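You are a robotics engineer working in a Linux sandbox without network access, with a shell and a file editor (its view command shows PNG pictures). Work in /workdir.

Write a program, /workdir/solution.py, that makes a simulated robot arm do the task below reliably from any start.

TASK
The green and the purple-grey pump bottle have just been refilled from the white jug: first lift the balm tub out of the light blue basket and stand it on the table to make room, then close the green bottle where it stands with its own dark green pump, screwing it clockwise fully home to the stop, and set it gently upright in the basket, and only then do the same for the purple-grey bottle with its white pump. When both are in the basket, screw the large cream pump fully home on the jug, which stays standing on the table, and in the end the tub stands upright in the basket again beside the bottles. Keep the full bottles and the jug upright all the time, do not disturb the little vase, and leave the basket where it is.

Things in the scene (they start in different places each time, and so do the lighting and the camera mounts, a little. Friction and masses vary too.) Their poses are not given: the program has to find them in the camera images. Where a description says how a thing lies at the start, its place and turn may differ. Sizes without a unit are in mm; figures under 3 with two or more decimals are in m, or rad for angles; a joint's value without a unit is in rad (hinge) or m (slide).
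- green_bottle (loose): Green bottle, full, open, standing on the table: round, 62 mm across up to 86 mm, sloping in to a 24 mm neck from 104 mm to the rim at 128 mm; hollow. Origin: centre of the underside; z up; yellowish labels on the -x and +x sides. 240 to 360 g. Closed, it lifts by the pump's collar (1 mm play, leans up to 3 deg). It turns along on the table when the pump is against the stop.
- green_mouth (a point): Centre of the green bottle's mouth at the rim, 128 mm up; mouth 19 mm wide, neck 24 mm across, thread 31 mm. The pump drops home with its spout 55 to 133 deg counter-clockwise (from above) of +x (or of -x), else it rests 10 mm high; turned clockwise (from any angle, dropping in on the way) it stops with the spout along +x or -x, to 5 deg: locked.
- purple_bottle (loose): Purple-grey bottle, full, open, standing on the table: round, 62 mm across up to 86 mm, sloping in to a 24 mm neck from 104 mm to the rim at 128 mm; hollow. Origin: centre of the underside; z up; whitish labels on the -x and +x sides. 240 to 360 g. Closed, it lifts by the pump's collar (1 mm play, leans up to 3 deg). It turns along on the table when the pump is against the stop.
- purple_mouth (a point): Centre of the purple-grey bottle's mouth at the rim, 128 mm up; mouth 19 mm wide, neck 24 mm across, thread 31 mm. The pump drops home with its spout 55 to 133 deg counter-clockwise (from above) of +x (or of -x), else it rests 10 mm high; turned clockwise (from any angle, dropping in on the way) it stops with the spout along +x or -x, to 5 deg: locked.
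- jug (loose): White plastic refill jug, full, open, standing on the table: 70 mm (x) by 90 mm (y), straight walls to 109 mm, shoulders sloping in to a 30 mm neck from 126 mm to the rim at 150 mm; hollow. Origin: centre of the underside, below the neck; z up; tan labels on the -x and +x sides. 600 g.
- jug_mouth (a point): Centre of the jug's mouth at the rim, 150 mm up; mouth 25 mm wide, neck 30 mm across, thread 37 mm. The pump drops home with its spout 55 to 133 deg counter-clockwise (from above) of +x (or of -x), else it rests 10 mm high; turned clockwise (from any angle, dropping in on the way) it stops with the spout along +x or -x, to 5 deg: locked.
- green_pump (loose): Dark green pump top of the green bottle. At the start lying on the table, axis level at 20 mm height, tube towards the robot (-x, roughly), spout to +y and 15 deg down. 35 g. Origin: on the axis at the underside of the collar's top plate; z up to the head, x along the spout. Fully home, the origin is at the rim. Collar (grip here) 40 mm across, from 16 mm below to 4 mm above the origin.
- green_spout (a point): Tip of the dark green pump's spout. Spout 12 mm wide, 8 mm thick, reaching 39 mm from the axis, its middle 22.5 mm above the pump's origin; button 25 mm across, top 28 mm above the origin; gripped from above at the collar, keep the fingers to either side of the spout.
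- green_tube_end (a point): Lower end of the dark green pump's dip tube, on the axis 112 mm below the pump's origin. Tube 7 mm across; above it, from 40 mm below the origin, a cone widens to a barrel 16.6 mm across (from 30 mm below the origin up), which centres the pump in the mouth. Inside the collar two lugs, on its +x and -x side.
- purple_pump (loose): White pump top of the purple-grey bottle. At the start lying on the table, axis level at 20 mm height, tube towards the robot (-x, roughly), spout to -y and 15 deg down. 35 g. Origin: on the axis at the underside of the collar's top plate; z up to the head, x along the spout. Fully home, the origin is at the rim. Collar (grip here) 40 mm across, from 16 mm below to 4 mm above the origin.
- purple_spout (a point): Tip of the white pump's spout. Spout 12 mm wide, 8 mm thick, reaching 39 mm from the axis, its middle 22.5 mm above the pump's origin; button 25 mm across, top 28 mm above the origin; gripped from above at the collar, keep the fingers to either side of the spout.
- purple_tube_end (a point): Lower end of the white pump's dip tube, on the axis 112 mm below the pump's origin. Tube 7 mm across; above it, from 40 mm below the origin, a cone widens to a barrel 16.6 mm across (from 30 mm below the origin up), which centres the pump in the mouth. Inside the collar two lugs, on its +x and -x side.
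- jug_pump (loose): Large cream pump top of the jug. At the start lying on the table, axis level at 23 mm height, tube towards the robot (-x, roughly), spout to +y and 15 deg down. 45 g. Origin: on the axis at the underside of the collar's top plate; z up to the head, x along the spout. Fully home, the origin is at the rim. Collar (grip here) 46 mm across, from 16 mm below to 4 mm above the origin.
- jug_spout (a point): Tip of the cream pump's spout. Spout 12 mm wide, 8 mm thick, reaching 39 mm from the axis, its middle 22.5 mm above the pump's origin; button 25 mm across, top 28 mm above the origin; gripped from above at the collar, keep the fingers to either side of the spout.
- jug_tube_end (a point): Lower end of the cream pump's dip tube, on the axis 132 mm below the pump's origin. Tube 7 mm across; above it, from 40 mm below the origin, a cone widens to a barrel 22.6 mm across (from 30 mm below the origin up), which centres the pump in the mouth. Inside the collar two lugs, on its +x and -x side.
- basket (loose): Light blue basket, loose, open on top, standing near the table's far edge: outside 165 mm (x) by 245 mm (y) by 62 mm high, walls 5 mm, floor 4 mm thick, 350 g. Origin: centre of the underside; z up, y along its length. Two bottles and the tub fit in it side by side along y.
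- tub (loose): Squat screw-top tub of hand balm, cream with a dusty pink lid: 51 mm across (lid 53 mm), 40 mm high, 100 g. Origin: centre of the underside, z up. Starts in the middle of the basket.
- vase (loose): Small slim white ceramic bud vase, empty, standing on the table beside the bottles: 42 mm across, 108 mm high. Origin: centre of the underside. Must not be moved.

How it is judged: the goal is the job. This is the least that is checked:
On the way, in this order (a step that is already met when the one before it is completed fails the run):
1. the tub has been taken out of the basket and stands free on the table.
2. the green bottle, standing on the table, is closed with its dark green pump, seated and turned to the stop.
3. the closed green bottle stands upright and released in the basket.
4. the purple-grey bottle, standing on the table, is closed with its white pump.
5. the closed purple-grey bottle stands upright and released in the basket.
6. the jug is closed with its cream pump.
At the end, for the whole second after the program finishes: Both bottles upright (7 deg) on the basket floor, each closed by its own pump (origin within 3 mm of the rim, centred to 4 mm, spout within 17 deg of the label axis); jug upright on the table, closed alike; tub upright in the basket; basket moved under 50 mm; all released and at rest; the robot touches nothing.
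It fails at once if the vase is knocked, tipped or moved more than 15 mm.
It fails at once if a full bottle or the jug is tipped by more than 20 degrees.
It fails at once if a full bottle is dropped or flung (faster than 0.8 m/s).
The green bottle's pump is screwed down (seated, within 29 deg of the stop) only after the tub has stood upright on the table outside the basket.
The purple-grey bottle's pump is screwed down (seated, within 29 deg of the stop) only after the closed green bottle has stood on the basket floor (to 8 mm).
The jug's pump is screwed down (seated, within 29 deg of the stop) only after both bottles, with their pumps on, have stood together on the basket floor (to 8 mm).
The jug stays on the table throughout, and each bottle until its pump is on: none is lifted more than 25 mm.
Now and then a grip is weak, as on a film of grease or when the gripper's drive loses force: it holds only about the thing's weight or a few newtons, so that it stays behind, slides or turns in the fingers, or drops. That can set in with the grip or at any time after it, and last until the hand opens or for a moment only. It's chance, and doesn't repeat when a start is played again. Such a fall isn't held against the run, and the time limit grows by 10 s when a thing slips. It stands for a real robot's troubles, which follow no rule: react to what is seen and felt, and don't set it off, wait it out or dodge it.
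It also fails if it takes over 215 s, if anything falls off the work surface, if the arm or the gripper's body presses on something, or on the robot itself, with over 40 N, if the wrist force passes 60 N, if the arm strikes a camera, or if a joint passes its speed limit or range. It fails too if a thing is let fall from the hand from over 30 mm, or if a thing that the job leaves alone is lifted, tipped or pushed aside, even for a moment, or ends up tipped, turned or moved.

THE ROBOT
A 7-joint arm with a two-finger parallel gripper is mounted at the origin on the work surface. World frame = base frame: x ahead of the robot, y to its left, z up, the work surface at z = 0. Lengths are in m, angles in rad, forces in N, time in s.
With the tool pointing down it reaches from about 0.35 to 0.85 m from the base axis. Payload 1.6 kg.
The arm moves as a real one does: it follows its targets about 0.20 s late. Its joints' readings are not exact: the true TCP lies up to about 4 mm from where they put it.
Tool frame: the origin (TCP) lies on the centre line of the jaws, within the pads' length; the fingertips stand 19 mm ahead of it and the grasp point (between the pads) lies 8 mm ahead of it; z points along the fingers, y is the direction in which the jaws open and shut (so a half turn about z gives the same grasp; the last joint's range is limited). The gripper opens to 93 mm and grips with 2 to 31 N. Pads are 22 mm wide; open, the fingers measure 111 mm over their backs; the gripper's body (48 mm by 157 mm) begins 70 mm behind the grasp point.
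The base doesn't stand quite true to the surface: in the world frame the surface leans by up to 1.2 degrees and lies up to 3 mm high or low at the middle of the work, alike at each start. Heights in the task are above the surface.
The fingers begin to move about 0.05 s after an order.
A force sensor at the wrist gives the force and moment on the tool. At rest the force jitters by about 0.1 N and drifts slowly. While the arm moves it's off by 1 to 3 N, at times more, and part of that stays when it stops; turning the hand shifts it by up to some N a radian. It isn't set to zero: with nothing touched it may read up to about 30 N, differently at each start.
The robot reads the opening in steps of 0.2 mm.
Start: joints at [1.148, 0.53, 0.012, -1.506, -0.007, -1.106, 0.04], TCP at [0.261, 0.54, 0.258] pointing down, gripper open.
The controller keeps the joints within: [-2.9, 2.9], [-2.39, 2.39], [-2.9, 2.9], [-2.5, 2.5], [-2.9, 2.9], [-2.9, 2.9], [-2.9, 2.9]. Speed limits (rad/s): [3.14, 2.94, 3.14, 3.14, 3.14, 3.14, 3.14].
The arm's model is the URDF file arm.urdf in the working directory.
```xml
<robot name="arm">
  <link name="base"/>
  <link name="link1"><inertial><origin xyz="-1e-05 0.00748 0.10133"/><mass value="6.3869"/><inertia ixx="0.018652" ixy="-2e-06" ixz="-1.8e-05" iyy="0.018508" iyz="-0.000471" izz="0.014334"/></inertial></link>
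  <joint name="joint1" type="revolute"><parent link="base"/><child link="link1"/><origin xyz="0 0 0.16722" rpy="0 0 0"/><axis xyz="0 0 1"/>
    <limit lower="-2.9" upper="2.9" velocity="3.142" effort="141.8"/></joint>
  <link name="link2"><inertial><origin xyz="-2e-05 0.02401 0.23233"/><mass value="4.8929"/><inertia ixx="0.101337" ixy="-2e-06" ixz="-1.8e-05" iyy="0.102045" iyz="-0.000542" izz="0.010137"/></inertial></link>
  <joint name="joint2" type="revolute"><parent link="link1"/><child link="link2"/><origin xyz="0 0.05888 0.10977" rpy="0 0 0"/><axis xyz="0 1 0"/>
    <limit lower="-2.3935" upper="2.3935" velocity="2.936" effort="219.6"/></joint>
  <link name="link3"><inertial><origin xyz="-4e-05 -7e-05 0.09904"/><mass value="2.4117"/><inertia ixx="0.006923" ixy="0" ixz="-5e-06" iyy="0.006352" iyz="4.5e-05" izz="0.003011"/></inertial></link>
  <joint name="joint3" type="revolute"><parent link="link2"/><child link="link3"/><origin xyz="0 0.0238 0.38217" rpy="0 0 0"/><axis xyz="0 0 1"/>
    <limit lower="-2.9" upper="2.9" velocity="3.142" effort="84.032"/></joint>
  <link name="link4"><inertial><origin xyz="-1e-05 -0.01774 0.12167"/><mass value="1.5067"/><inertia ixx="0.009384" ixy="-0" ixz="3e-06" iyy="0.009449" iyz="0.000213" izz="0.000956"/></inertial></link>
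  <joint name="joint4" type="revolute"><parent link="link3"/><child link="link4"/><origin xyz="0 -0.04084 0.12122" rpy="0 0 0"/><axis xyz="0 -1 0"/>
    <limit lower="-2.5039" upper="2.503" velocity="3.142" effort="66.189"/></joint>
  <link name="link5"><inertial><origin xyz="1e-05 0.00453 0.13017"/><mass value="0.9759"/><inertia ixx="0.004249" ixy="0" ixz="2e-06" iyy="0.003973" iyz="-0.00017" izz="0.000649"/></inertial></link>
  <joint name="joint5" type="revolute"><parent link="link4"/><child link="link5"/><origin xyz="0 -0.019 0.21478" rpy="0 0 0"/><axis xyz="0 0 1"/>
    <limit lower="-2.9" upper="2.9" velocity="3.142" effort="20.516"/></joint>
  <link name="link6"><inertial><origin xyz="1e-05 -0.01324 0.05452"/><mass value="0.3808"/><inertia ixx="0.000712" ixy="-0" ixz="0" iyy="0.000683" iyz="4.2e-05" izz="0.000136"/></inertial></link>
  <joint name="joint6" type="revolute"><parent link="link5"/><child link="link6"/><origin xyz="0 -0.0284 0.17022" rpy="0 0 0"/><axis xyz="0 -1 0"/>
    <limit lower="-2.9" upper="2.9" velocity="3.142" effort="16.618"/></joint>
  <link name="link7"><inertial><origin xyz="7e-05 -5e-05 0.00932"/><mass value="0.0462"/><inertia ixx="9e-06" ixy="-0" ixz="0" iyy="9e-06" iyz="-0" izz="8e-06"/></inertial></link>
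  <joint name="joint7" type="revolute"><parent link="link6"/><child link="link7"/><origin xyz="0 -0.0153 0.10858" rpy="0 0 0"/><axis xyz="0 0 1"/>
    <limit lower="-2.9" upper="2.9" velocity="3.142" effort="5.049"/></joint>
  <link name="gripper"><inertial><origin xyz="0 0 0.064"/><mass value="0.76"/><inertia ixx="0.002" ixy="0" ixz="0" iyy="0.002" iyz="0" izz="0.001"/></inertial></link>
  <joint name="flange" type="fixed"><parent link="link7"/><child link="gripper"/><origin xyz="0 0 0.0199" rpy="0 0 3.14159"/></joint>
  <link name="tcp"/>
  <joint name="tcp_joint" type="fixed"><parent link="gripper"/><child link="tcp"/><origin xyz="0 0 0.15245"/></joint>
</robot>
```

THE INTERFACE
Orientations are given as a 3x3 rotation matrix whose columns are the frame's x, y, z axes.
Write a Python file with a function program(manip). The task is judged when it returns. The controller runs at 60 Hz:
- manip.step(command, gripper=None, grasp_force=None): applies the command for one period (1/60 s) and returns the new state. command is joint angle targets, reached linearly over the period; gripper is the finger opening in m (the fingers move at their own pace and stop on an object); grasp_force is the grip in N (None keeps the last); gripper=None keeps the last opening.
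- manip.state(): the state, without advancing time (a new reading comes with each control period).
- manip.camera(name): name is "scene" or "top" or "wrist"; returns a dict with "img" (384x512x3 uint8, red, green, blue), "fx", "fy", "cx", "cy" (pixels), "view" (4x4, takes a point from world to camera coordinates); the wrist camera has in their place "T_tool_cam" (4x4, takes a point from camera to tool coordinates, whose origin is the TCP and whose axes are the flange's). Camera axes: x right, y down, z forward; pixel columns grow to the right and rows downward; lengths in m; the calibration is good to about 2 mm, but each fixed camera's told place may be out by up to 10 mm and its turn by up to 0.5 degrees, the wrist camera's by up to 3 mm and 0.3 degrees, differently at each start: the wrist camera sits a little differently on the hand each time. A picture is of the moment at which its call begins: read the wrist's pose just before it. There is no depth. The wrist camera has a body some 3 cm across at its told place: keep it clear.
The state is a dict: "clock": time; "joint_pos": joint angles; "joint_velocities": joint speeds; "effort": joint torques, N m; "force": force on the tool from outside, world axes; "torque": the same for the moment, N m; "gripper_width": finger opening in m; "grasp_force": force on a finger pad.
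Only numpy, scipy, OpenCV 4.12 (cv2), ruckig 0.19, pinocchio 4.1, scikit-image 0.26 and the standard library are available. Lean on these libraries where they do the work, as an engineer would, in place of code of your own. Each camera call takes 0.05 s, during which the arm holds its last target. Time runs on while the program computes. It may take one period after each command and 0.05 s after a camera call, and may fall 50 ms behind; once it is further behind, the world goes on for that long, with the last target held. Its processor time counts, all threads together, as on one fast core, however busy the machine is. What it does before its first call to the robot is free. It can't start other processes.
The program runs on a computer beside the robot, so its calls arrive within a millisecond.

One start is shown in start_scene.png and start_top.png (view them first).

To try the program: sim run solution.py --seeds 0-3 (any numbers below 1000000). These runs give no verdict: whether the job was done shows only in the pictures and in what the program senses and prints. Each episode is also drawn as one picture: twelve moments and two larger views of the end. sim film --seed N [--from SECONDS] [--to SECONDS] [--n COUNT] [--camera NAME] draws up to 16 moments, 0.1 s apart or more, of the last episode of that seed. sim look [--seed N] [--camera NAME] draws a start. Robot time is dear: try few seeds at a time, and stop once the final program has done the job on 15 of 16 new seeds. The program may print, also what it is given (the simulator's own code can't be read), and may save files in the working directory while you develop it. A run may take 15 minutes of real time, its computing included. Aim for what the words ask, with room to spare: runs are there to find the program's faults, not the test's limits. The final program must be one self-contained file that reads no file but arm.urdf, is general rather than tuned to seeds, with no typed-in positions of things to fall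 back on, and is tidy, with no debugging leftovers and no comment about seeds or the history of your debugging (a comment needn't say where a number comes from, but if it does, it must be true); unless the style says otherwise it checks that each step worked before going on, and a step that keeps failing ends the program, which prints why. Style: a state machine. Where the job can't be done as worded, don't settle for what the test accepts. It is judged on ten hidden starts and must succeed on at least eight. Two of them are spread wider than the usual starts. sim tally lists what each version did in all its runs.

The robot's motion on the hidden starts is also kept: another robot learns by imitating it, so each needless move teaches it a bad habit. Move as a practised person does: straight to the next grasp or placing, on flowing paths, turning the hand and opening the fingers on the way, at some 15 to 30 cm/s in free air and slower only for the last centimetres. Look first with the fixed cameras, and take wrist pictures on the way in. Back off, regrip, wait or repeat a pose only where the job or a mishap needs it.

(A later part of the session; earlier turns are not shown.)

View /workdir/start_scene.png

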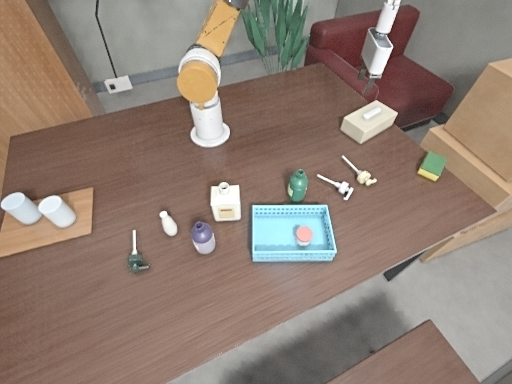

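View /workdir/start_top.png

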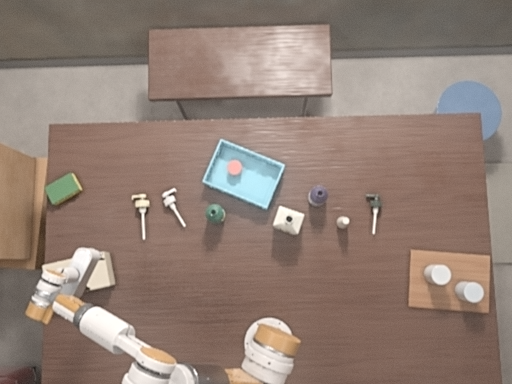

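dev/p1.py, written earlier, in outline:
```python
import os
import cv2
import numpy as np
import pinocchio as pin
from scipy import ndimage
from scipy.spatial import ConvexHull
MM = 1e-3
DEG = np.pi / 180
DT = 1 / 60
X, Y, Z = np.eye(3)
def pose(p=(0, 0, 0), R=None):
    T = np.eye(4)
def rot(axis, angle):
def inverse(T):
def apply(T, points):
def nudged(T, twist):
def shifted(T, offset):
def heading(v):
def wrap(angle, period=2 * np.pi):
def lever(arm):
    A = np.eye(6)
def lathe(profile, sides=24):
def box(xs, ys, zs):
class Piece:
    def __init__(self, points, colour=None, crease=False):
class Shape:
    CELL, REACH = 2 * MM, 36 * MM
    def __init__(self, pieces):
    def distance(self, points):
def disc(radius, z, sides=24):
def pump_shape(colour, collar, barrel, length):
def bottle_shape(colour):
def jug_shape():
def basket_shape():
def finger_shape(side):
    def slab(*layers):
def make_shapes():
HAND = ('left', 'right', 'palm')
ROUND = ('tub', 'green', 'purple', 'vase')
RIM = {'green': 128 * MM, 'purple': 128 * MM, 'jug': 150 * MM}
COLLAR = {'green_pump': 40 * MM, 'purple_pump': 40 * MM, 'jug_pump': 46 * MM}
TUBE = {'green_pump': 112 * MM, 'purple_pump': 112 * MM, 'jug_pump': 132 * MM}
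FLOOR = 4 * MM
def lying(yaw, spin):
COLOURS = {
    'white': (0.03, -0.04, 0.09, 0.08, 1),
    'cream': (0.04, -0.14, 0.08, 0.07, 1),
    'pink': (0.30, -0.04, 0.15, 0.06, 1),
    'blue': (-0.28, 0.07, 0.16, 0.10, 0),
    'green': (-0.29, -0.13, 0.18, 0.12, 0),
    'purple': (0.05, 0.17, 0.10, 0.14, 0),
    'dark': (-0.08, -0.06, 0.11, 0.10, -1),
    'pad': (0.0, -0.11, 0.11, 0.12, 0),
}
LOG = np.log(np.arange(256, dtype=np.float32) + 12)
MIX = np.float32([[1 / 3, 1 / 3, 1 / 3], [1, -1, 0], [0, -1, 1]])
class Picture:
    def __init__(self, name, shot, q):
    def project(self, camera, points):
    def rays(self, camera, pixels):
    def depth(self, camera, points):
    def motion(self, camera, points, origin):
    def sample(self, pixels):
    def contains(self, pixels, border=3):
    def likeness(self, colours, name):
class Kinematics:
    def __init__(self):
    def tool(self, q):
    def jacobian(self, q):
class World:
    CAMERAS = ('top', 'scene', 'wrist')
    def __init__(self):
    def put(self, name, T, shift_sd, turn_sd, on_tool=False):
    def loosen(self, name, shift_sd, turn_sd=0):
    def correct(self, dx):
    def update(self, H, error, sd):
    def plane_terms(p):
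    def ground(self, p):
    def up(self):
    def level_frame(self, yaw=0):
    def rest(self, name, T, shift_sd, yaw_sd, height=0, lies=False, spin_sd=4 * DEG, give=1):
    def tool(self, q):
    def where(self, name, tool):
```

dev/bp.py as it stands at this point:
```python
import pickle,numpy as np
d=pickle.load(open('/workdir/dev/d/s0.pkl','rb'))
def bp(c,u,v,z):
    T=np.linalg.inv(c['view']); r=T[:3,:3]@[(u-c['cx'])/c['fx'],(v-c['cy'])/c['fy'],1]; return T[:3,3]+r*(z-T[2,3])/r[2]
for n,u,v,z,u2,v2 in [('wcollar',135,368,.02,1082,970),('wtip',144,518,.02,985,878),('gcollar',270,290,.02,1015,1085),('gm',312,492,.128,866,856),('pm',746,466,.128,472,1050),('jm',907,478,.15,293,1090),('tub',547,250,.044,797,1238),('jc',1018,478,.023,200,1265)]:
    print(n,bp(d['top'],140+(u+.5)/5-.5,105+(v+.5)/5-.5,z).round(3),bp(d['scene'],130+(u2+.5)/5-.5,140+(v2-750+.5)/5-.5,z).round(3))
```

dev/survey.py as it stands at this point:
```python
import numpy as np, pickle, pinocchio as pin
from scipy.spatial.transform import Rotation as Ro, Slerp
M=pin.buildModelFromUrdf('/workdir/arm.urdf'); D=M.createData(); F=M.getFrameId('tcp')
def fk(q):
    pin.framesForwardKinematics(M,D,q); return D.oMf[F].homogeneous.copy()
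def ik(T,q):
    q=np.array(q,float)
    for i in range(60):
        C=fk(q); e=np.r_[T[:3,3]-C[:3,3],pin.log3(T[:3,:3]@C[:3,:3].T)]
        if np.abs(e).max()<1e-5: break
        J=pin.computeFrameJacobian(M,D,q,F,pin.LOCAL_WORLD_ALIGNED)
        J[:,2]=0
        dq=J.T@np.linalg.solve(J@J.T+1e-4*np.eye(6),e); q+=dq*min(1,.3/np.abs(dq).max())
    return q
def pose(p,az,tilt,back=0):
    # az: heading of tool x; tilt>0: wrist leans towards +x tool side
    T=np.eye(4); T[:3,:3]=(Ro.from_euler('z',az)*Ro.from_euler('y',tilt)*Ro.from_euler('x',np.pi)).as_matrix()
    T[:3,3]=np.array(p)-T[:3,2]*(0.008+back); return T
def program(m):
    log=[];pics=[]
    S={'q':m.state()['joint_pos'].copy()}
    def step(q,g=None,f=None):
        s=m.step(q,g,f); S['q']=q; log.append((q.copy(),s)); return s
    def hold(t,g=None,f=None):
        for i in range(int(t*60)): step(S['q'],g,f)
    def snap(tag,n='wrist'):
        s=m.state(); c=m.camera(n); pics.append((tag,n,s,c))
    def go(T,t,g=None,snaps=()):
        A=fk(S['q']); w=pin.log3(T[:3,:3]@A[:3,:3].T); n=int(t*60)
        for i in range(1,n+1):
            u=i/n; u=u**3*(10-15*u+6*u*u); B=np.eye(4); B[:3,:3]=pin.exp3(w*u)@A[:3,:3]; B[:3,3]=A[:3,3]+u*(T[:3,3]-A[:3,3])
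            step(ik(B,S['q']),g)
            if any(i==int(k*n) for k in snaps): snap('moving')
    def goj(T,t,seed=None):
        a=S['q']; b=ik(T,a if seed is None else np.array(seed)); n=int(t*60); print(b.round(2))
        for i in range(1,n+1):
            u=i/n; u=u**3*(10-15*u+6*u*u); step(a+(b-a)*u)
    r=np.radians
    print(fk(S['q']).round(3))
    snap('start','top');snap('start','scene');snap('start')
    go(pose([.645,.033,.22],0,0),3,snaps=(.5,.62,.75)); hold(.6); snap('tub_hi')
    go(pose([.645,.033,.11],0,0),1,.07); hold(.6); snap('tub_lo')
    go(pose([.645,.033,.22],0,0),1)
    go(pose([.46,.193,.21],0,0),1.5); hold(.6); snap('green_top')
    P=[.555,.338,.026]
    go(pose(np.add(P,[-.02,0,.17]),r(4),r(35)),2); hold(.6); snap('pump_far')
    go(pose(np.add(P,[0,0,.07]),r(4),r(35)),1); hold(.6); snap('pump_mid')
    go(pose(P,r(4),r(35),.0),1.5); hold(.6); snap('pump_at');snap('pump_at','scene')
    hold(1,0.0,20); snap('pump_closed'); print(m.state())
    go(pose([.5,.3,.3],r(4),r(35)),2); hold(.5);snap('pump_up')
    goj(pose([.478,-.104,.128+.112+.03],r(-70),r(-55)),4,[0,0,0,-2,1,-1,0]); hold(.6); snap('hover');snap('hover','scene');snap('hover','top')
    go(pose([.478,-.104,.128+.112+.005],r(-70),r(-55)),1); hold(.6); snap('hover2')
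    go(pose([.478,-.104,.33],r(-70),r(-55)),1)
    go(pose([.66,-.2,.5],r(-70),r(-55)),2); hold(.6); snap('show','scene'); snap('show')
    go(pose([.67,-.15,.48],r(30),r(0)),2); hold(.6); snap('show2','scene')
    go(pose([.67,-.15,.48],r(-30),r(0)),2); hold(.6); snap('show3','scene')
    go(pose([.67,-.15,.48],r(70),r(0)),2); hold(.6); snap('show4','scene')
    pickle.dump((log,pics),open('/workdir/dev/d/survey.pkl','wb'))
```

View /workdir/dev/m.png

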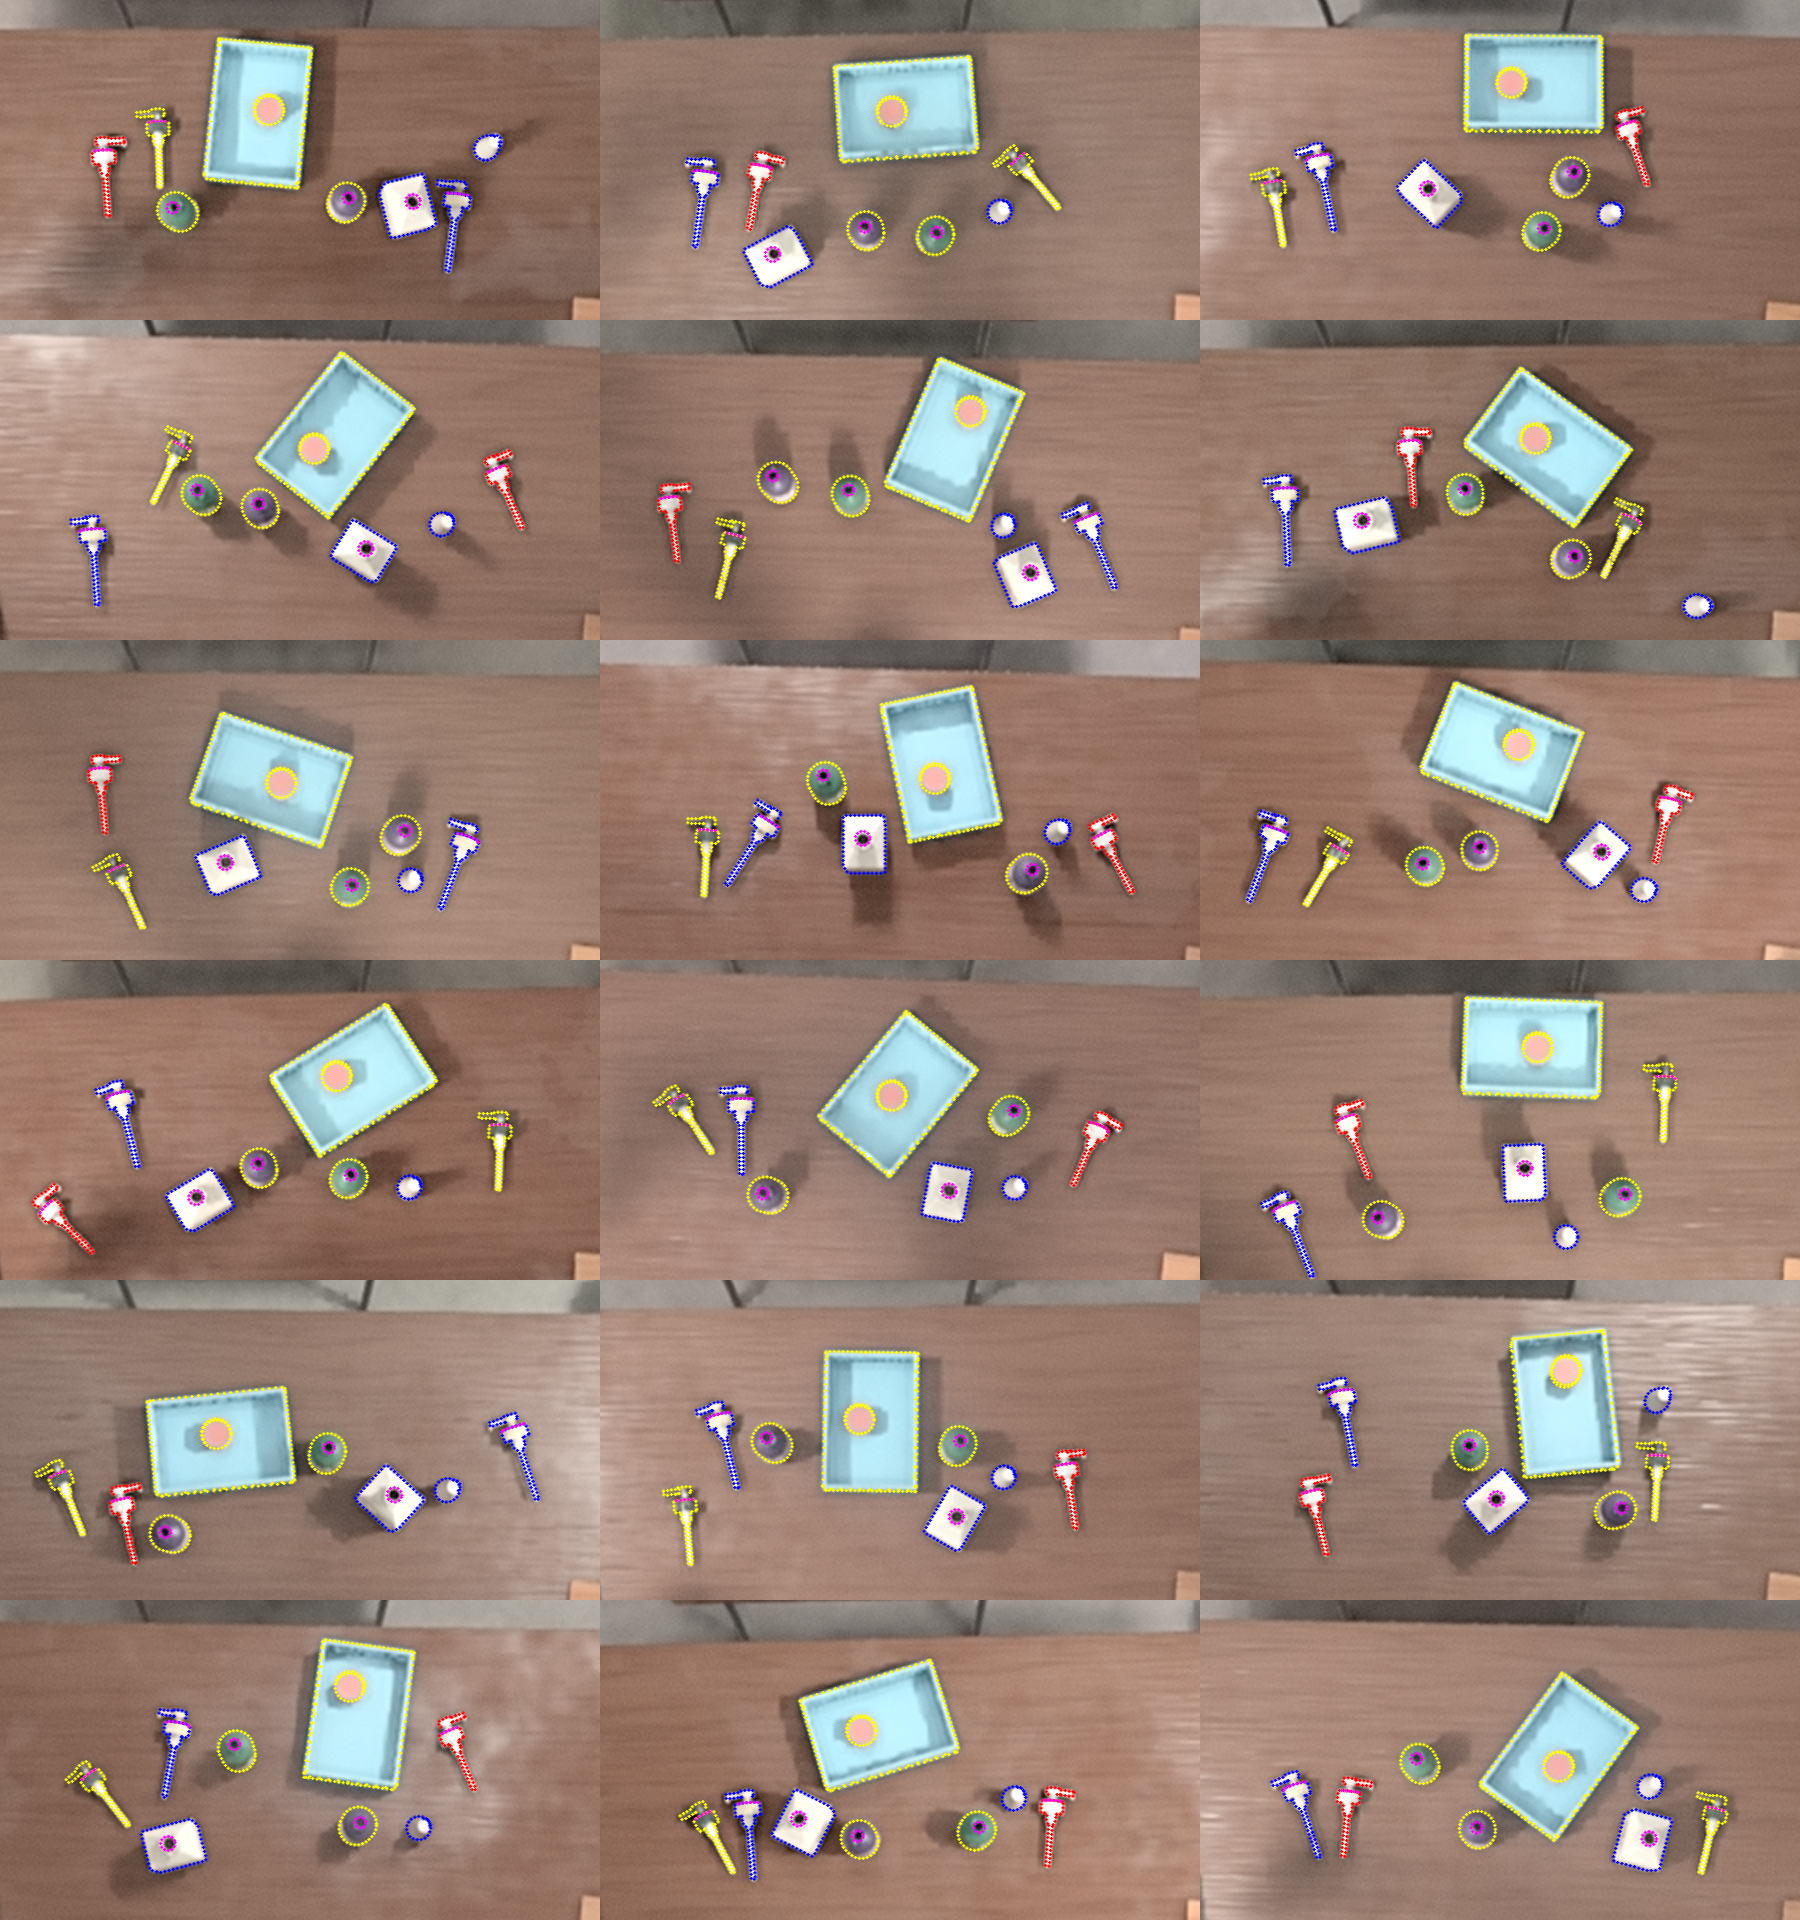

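```bash
cd /workdir; cat > dev/t2.py <<'E'
import sys,pickle,time,copy,numpy as np,cProfile,pstats; sys.path.insert(0,'/workdir/dev')
import p1 as S, viz, cv2
np.set_printoptions(precision=2,suppress=True,linewidth=170)
log,pics=pickle.load(open('/workdir/dev/d/survey.pkl','rb'))
w=S.World(); w.set_opening(.0932)
pr=cProfile.Profile(); pr.enable(); w.survey({n:c for t,n,s,c in pics[:3]},pics[0][2]['joint_pos']); pr.disable(); pstats.Stats(pr).sort_stats('tottime').print_stats(7)
ims=[]
for t,n,s,c in pics[3:]:
    if n!='wrist': continue
    t0=time.process_time(); w.set_opening(s['gripper_width']); p=S.Picture(n,c,s['joint_pos']); L=[]
    if t=='pump_closed':
        T=S.inverse(w.tool(p.q))@w.T['purple_pump']; print(T[:3]*[1,1,1,1000]); T[1,3]=0
        w.put('purple_pump',T,(.003,.0005,.003),(.05,.1,.05),True)
    if t=='pump_up': w.loosen('purple_pump',(.002,0,.002),(0.03,.15,0.03))
    for nm in w.things():
        r=w.fit(p,nm)
        if r: 
            L.append(f'{nm}:{r[0]:.2f}/{np.linalg.norm(r[1][w.slot[nm]][:3])*1000:.1f}')
            if r[0]>.55 and nm not in S.HAND: w.correct(r[1]); w.P-=r[2]
    print(t,round(time.process_time()-t0,3),' '.join(L)); print('   ',w.joint_offset*1000,w.plane*[57,57,1000],(w.T['wrist'][:3,3]-c['T_tool_cam'][:3,3])*1000)
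    if 'purple_pump' in w.on_tool: print(w.T['purple_pump'][:3,2:].T*[[1],[1000]])
    ims.append(viz.draw(S,w,p,c['img']))
viz.grid([ims[i] for i in(1,3,6,7,9,10)],2); viz.grid([ims[i] for i in(0,2,4,5,11,13)],2,'/workdir/dev/m2.png')
E
OMP_NUM_THREADS=1 python3 dev/t2.py
```

View /workdir/dev/m.png

```text
         64196 function calls (64079 primitive calls) in 3.453 seconds

   Ordered by: internal time
   List reduced from 250 to 7 due to restriction <7>

   ncalls  tottime  percall  cumtime  percall filename:lineno(function)
      135    3.016    0.022    3.016    0.022 {filter2D}
        9    0.106    0.012    3.255    0.362 /workdir/dev/p1.py:552(search)
       41    0.042    0.001    0.062    0.002 /workdir/dev/p1.py:225(rays)
       20    0.020    0.001    0.056    0.003 /workdir/dev/p1.py:442(coarse_fit)
     1788    0.018    0.000    0.018    0.000 {method 'reduce' of 'numpy.ufunc' objects}
       32    0.017    0.001    0.027    0.001 /workdir/dev/p1.py:381(cast)


moving 0.053 green:0.75/3.8 purple_pump:0.79/2.2 green_pump:0.87/0.5 left:0.82/0.0 right:0.65/0.0
    [-2.04 -0.38 -2.29  0.3  -0.05  0.49  1.72] [-0.36  0.57  1.22] [ 1.15 -0.48  1.64]
moving 0.044 basket:0.83/1.5 green:0.86/2.5 purple_pump:0.85/0.2 green_pump:0.91/0.2 left:0.88/0.0 right:0.74/0.0
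    [-2.69 -0.64 -3.78 -0.57 -0.91 -0.74  2.64] [-0.35  0.69  0.28] [ 1.29 -0.64  1.69]
moving 0.052 basket:0.98/0.6 tub:0.87/1.3 green:0.77/0.5 purple_pump:0.77/0.3 green_pump:0.90/0.1 left:0.70/0.0 right:0.62/0.0
    [-3.13 -0.67 -4.04 -0.48 -1.08 -0.91  2.74] [-0.26  0.74  0.23] [ 1.35 -0.62  1.69]
tub_hi 0.047 basket:1.00/0.5 tub:0.80/0.3 purple:0.87/0.4 purple_pump:0.67/0.2 green_pump:0.82/0.1 left:0.61/0.0 right:0.56/0.0
    [-2.98 -0.43 -4.37 -0.67 -1.4  -0.87  3.07] [-0.22  0.74  0.22] [ 1.28 -0.69  1.71]
tub_lo 0.049 basket:0.96/0.6 tub:0.59/0.4 green_pump:0.91/0.2 left:0.59/0.0 right:0.65/0.0
    [-2.82 -0.26 -4.05 -0.88 -2.25 -0.84  3.68] [-0.18  0.71  0.14] [ 1.29 -0.74  1.74]
green_top 0.036 basket:1.00/0.2 green:0.83/0.2 purple_pump:0.81/0.2 green_pump:1.00/0.0 left:0.88/0.0 right:0.65/0.0
    [-2.78 -0.17 -4.04 -1.17 -1.97 -1.13  3.72] [-0.14  0.73 -0.08] [ 1.17 -0.81  1.66]
pump_far 0.03 green:0.72/0.1 purple_pump:0.88/0.3 green_pump:1.00/0.2 left:0.81/0.0 right:0.59/0.0
    [-2.71 -0.21 -3.73 -0.6  -2.35 -1.45  4.12] [-0.1   0.72 -0.07] [ 1.11 -0.77  1.73]
pump_mid 0.048 green:0.00/0.1 purple_pump:0.69/0.2 green_pump:0.95/0.2 left:0.91/0.0 right:0.65/0.0
    [-2.59 -0.03 -3.92 -0.51 -2.42 -1.25  4.26] [-0.08  0.74 -0.15] [ 1.13 -0.77  1.74]
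pump_at 0.032 purple_pump:0.61/0.1 left:0.81/0.0 right:0.62/0.0
    [-2.53  0.19 -3.93 -0.41 -2.56 -1.21  4.35] [-0.09  0.76 -0.22] [ 1.17 -0.75  1.74]
[[ 0.21  0.54  0.82 13.51]
 [ 0.94 -0.33 -0.02  6.23]
 [ 0.26  0.77 -0.58  0.6 ]]
pump_closed 0.043 purple_pump:0.66/0.8 green_pump:1.00/0.1 left:0.95/0.0 right:0.72/0.0
    [-2.53  0.2  -3.98 -0.42 -2.56 -1.15  4.55] [-0.08  0.75 -0.23] [ 1.15 -0.82  1.74]
[[ 0.81  0.05 -0.58]
 [14.    0.28 -0.01]]
pump_up 0.033 green:0.75/0.0 purple_pump:0.62/4.2 left:0.82/0.0 right:0.70/0.0
    [-2.5   0.19 -3.96 -0.39 -2.66 -1.22  4.59] [-0.08  0.76 -0.23] [ 1.15 -0.79  1.74]
[[ 0.83 -0.01 -0.55]
 [17.97  0.2   1.26]]
hover 0.056 jug_pump:1.00/0.9 purple_pump:0.58/0.2 vase:0.96/0.8 left:0.91/0.0 right:0.65/0.0
    [-1.98  0.23 -4.45  0.39 -3.04 -3.27  4.58] [-0.08  0.88 -0.37] [ 0.96 -0.62  1.71]
[[ 0.83 -0.01 -0.55]
 [18.08  0.16  1.21]]
hover2 0.049 jug:0.00/0.8 jug_pump:1.00/0.1 purple_pump:0.54/0.1 vase:0.91/0.2 left:1.00/0.0 right:0.70/0.0
    [-1.93  0.19 -4.56  0.59 -3.1  -3.62  4.6 ] [-0.1   0.89 -0.29] [ 0.95 -0.59  1.71]
[[ 0.83 -0.01 -0.56]
 [18.08  0.16  1.21]]
show 0.022 purple_pump:0.59/0.1 vase:0.93/0.6 left:0.95/0.0 right:0.50/0.0
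    [-1.99  0.3  -4.55  1.15 -2.88 -4.32  4.45] [-0.13  0.91 -0.25] [ 0.99 -0.62  1.7 ]
[[ 0.83 -0.01 -0.55]
 [18.12  0.13  1.12]]
```

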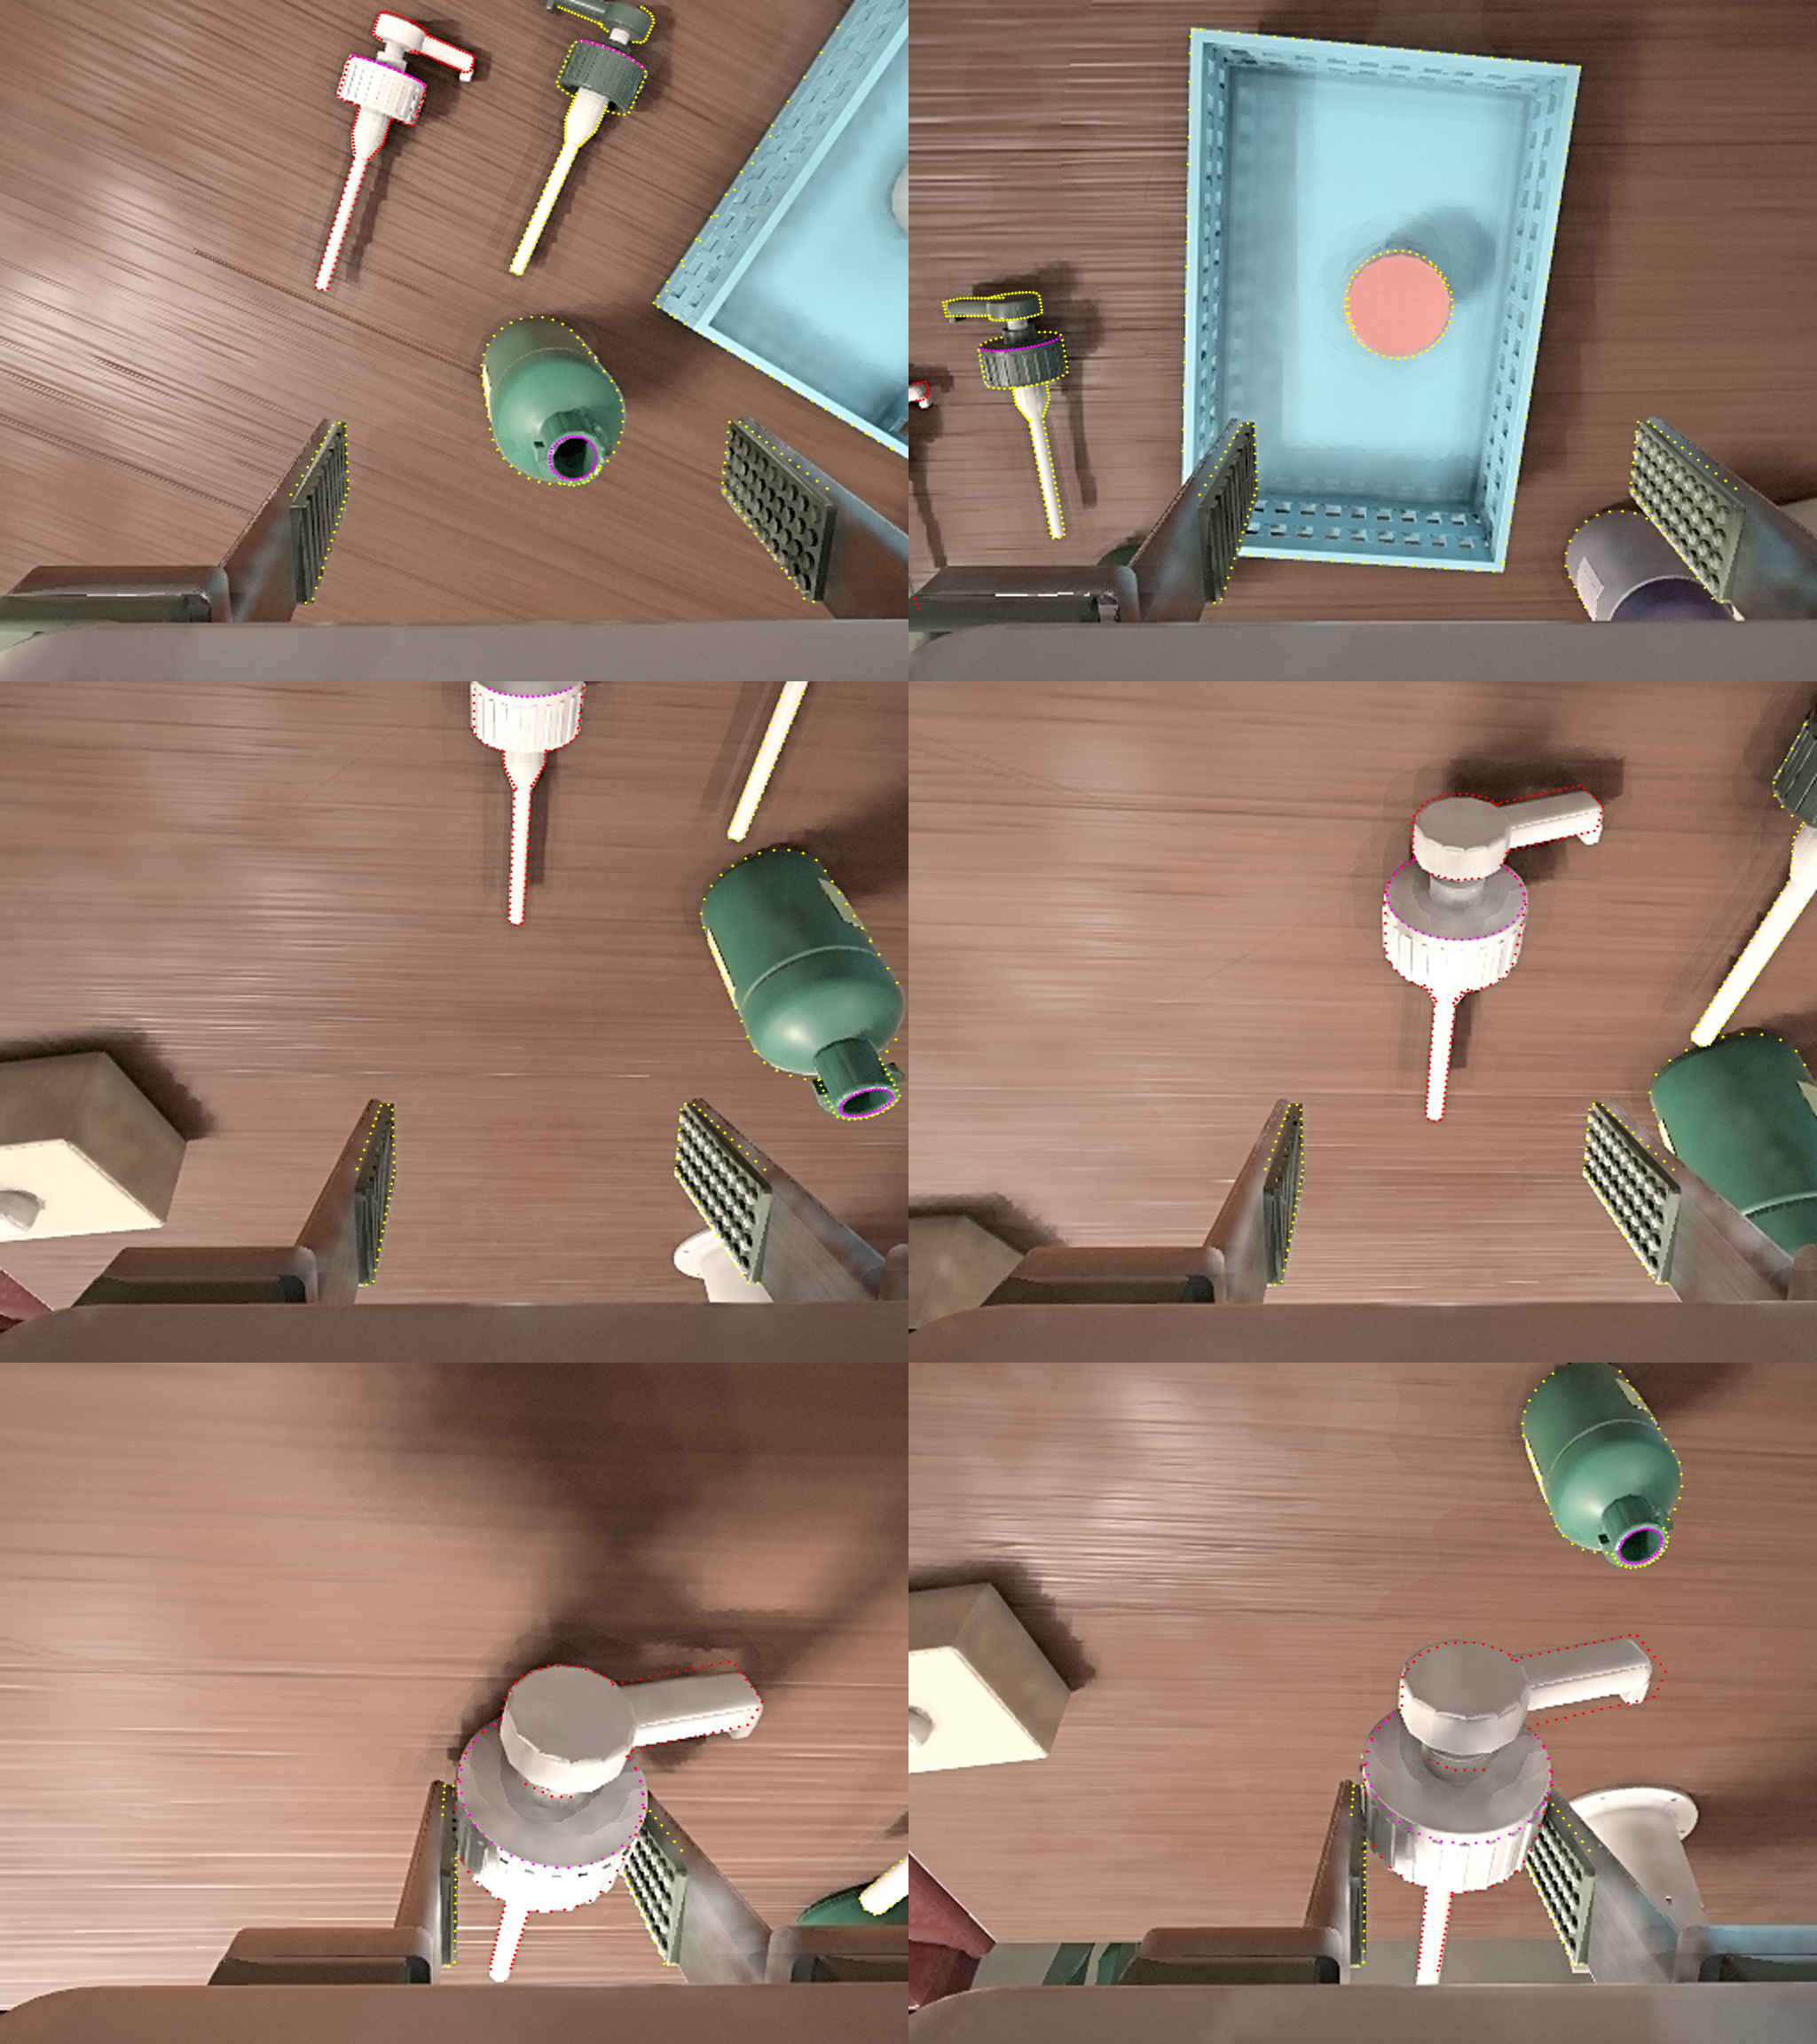

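```bash
cd /workdir; cat > dev/t3.py <<'E'
import sys,pickle,time,copy,numpy as np; sys.path.insert(0,'/workdir/dev')
import p1 as S, viz, cv2
np.set_printoptions(precision=2,suppress=True,linewidth=170)
log,pics=pickle.load(open('/workdir/dev/d/survey.pkl','rb'))
w=S.World(); w.set_opening(.0932)
w.survey({n:c for t,n,s,c in pics[:3]},pics[0][2]['joint_pos'])
out={}
for i,(t,n,s,c) in enumerate(pics[3:]):
    if n!='wrist': continue
    w.set_opening(s['gripper_width']); p=S.Picture(n,c,s['joint_pos'])
    if t=='pump_closed':
        T=S.inverse(w.tool(p.q))@w.T['purple_pump']; T[1,3]=0
        w.put('purple_pump',T,(.003,.0005,.003),(.05,.1,.05),True)
    if t=='pump_up':
        T0=w.T['purple_pump']; res=[]
        for a in np.arange(-24,25,6):
            g=S.apply(T0,np.array([0,0,-.006])); T=S.pose(g)@S.pose(R=S.rot(S.Y,a*S.DEG))@S.pose(-g)@T0
            w.put('purple_pump',T,(.002,.0005,.002),(.04,.05,.04),True); r=w.fit(p,'purple_pump'); res.append((r[0],T,r))
            F=S.nudged(T,r[1][w.slot['purple_pump']]); print(a,round(r[0],2),np.degrees(np.arcsin(-F[2,2])).round(1),F[:3,3]*1000)
        q,T,r=max(res,key=lambda x:x[0]); w.put('purple_pump',T,(.002,.0005,.002),(.04,.05,.04),True); w.observe(p,'purple_pump')
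    for nm in w.things():
        if nm not in S.HAND: w.observe(p,nm)
    out[t+str(i) if t=='moving' else t]=viz.draw(S,w,p,c['img'],4)
z=lambda t,x,y:out[t][4*y:4*y+640,4*x:4*x+640]
viz.grid([z('pump_mid',250,55),z('pump_closed',285,165),z('pump_up',275,150),z('moving1',180,0),z('pump_far',352,95),z('moving0',352,160),z('tub_hi',0,155),z('hover',260,150),z('tub_lo',200,130)],3)
E
OMP_NUM_THREADS=1 python3 dev/t3.py
```

View /workdir/dev/m.png

```text
-24 0.34 16.4 [17.65  0.38  2.75]
-18 0.44 21.6 [18.04  0.26  2.71]
-12 0.61 26.9 [17.9  -0.11  2.02]
-6 0.67 28.1 [18.66 -0.02  0.82]
0 0.63 33.8 [17.93  0.06  1.36]
6 0.47 38.1 [17.57 -0.01  0.62]
12 0.38 47.0 [15.54 -0.    0.91]
18 0.37 51.5 [15.48 -0.05 -0.06]
24 0.32 61.3 [13.12 -0.1  -0.26]
```

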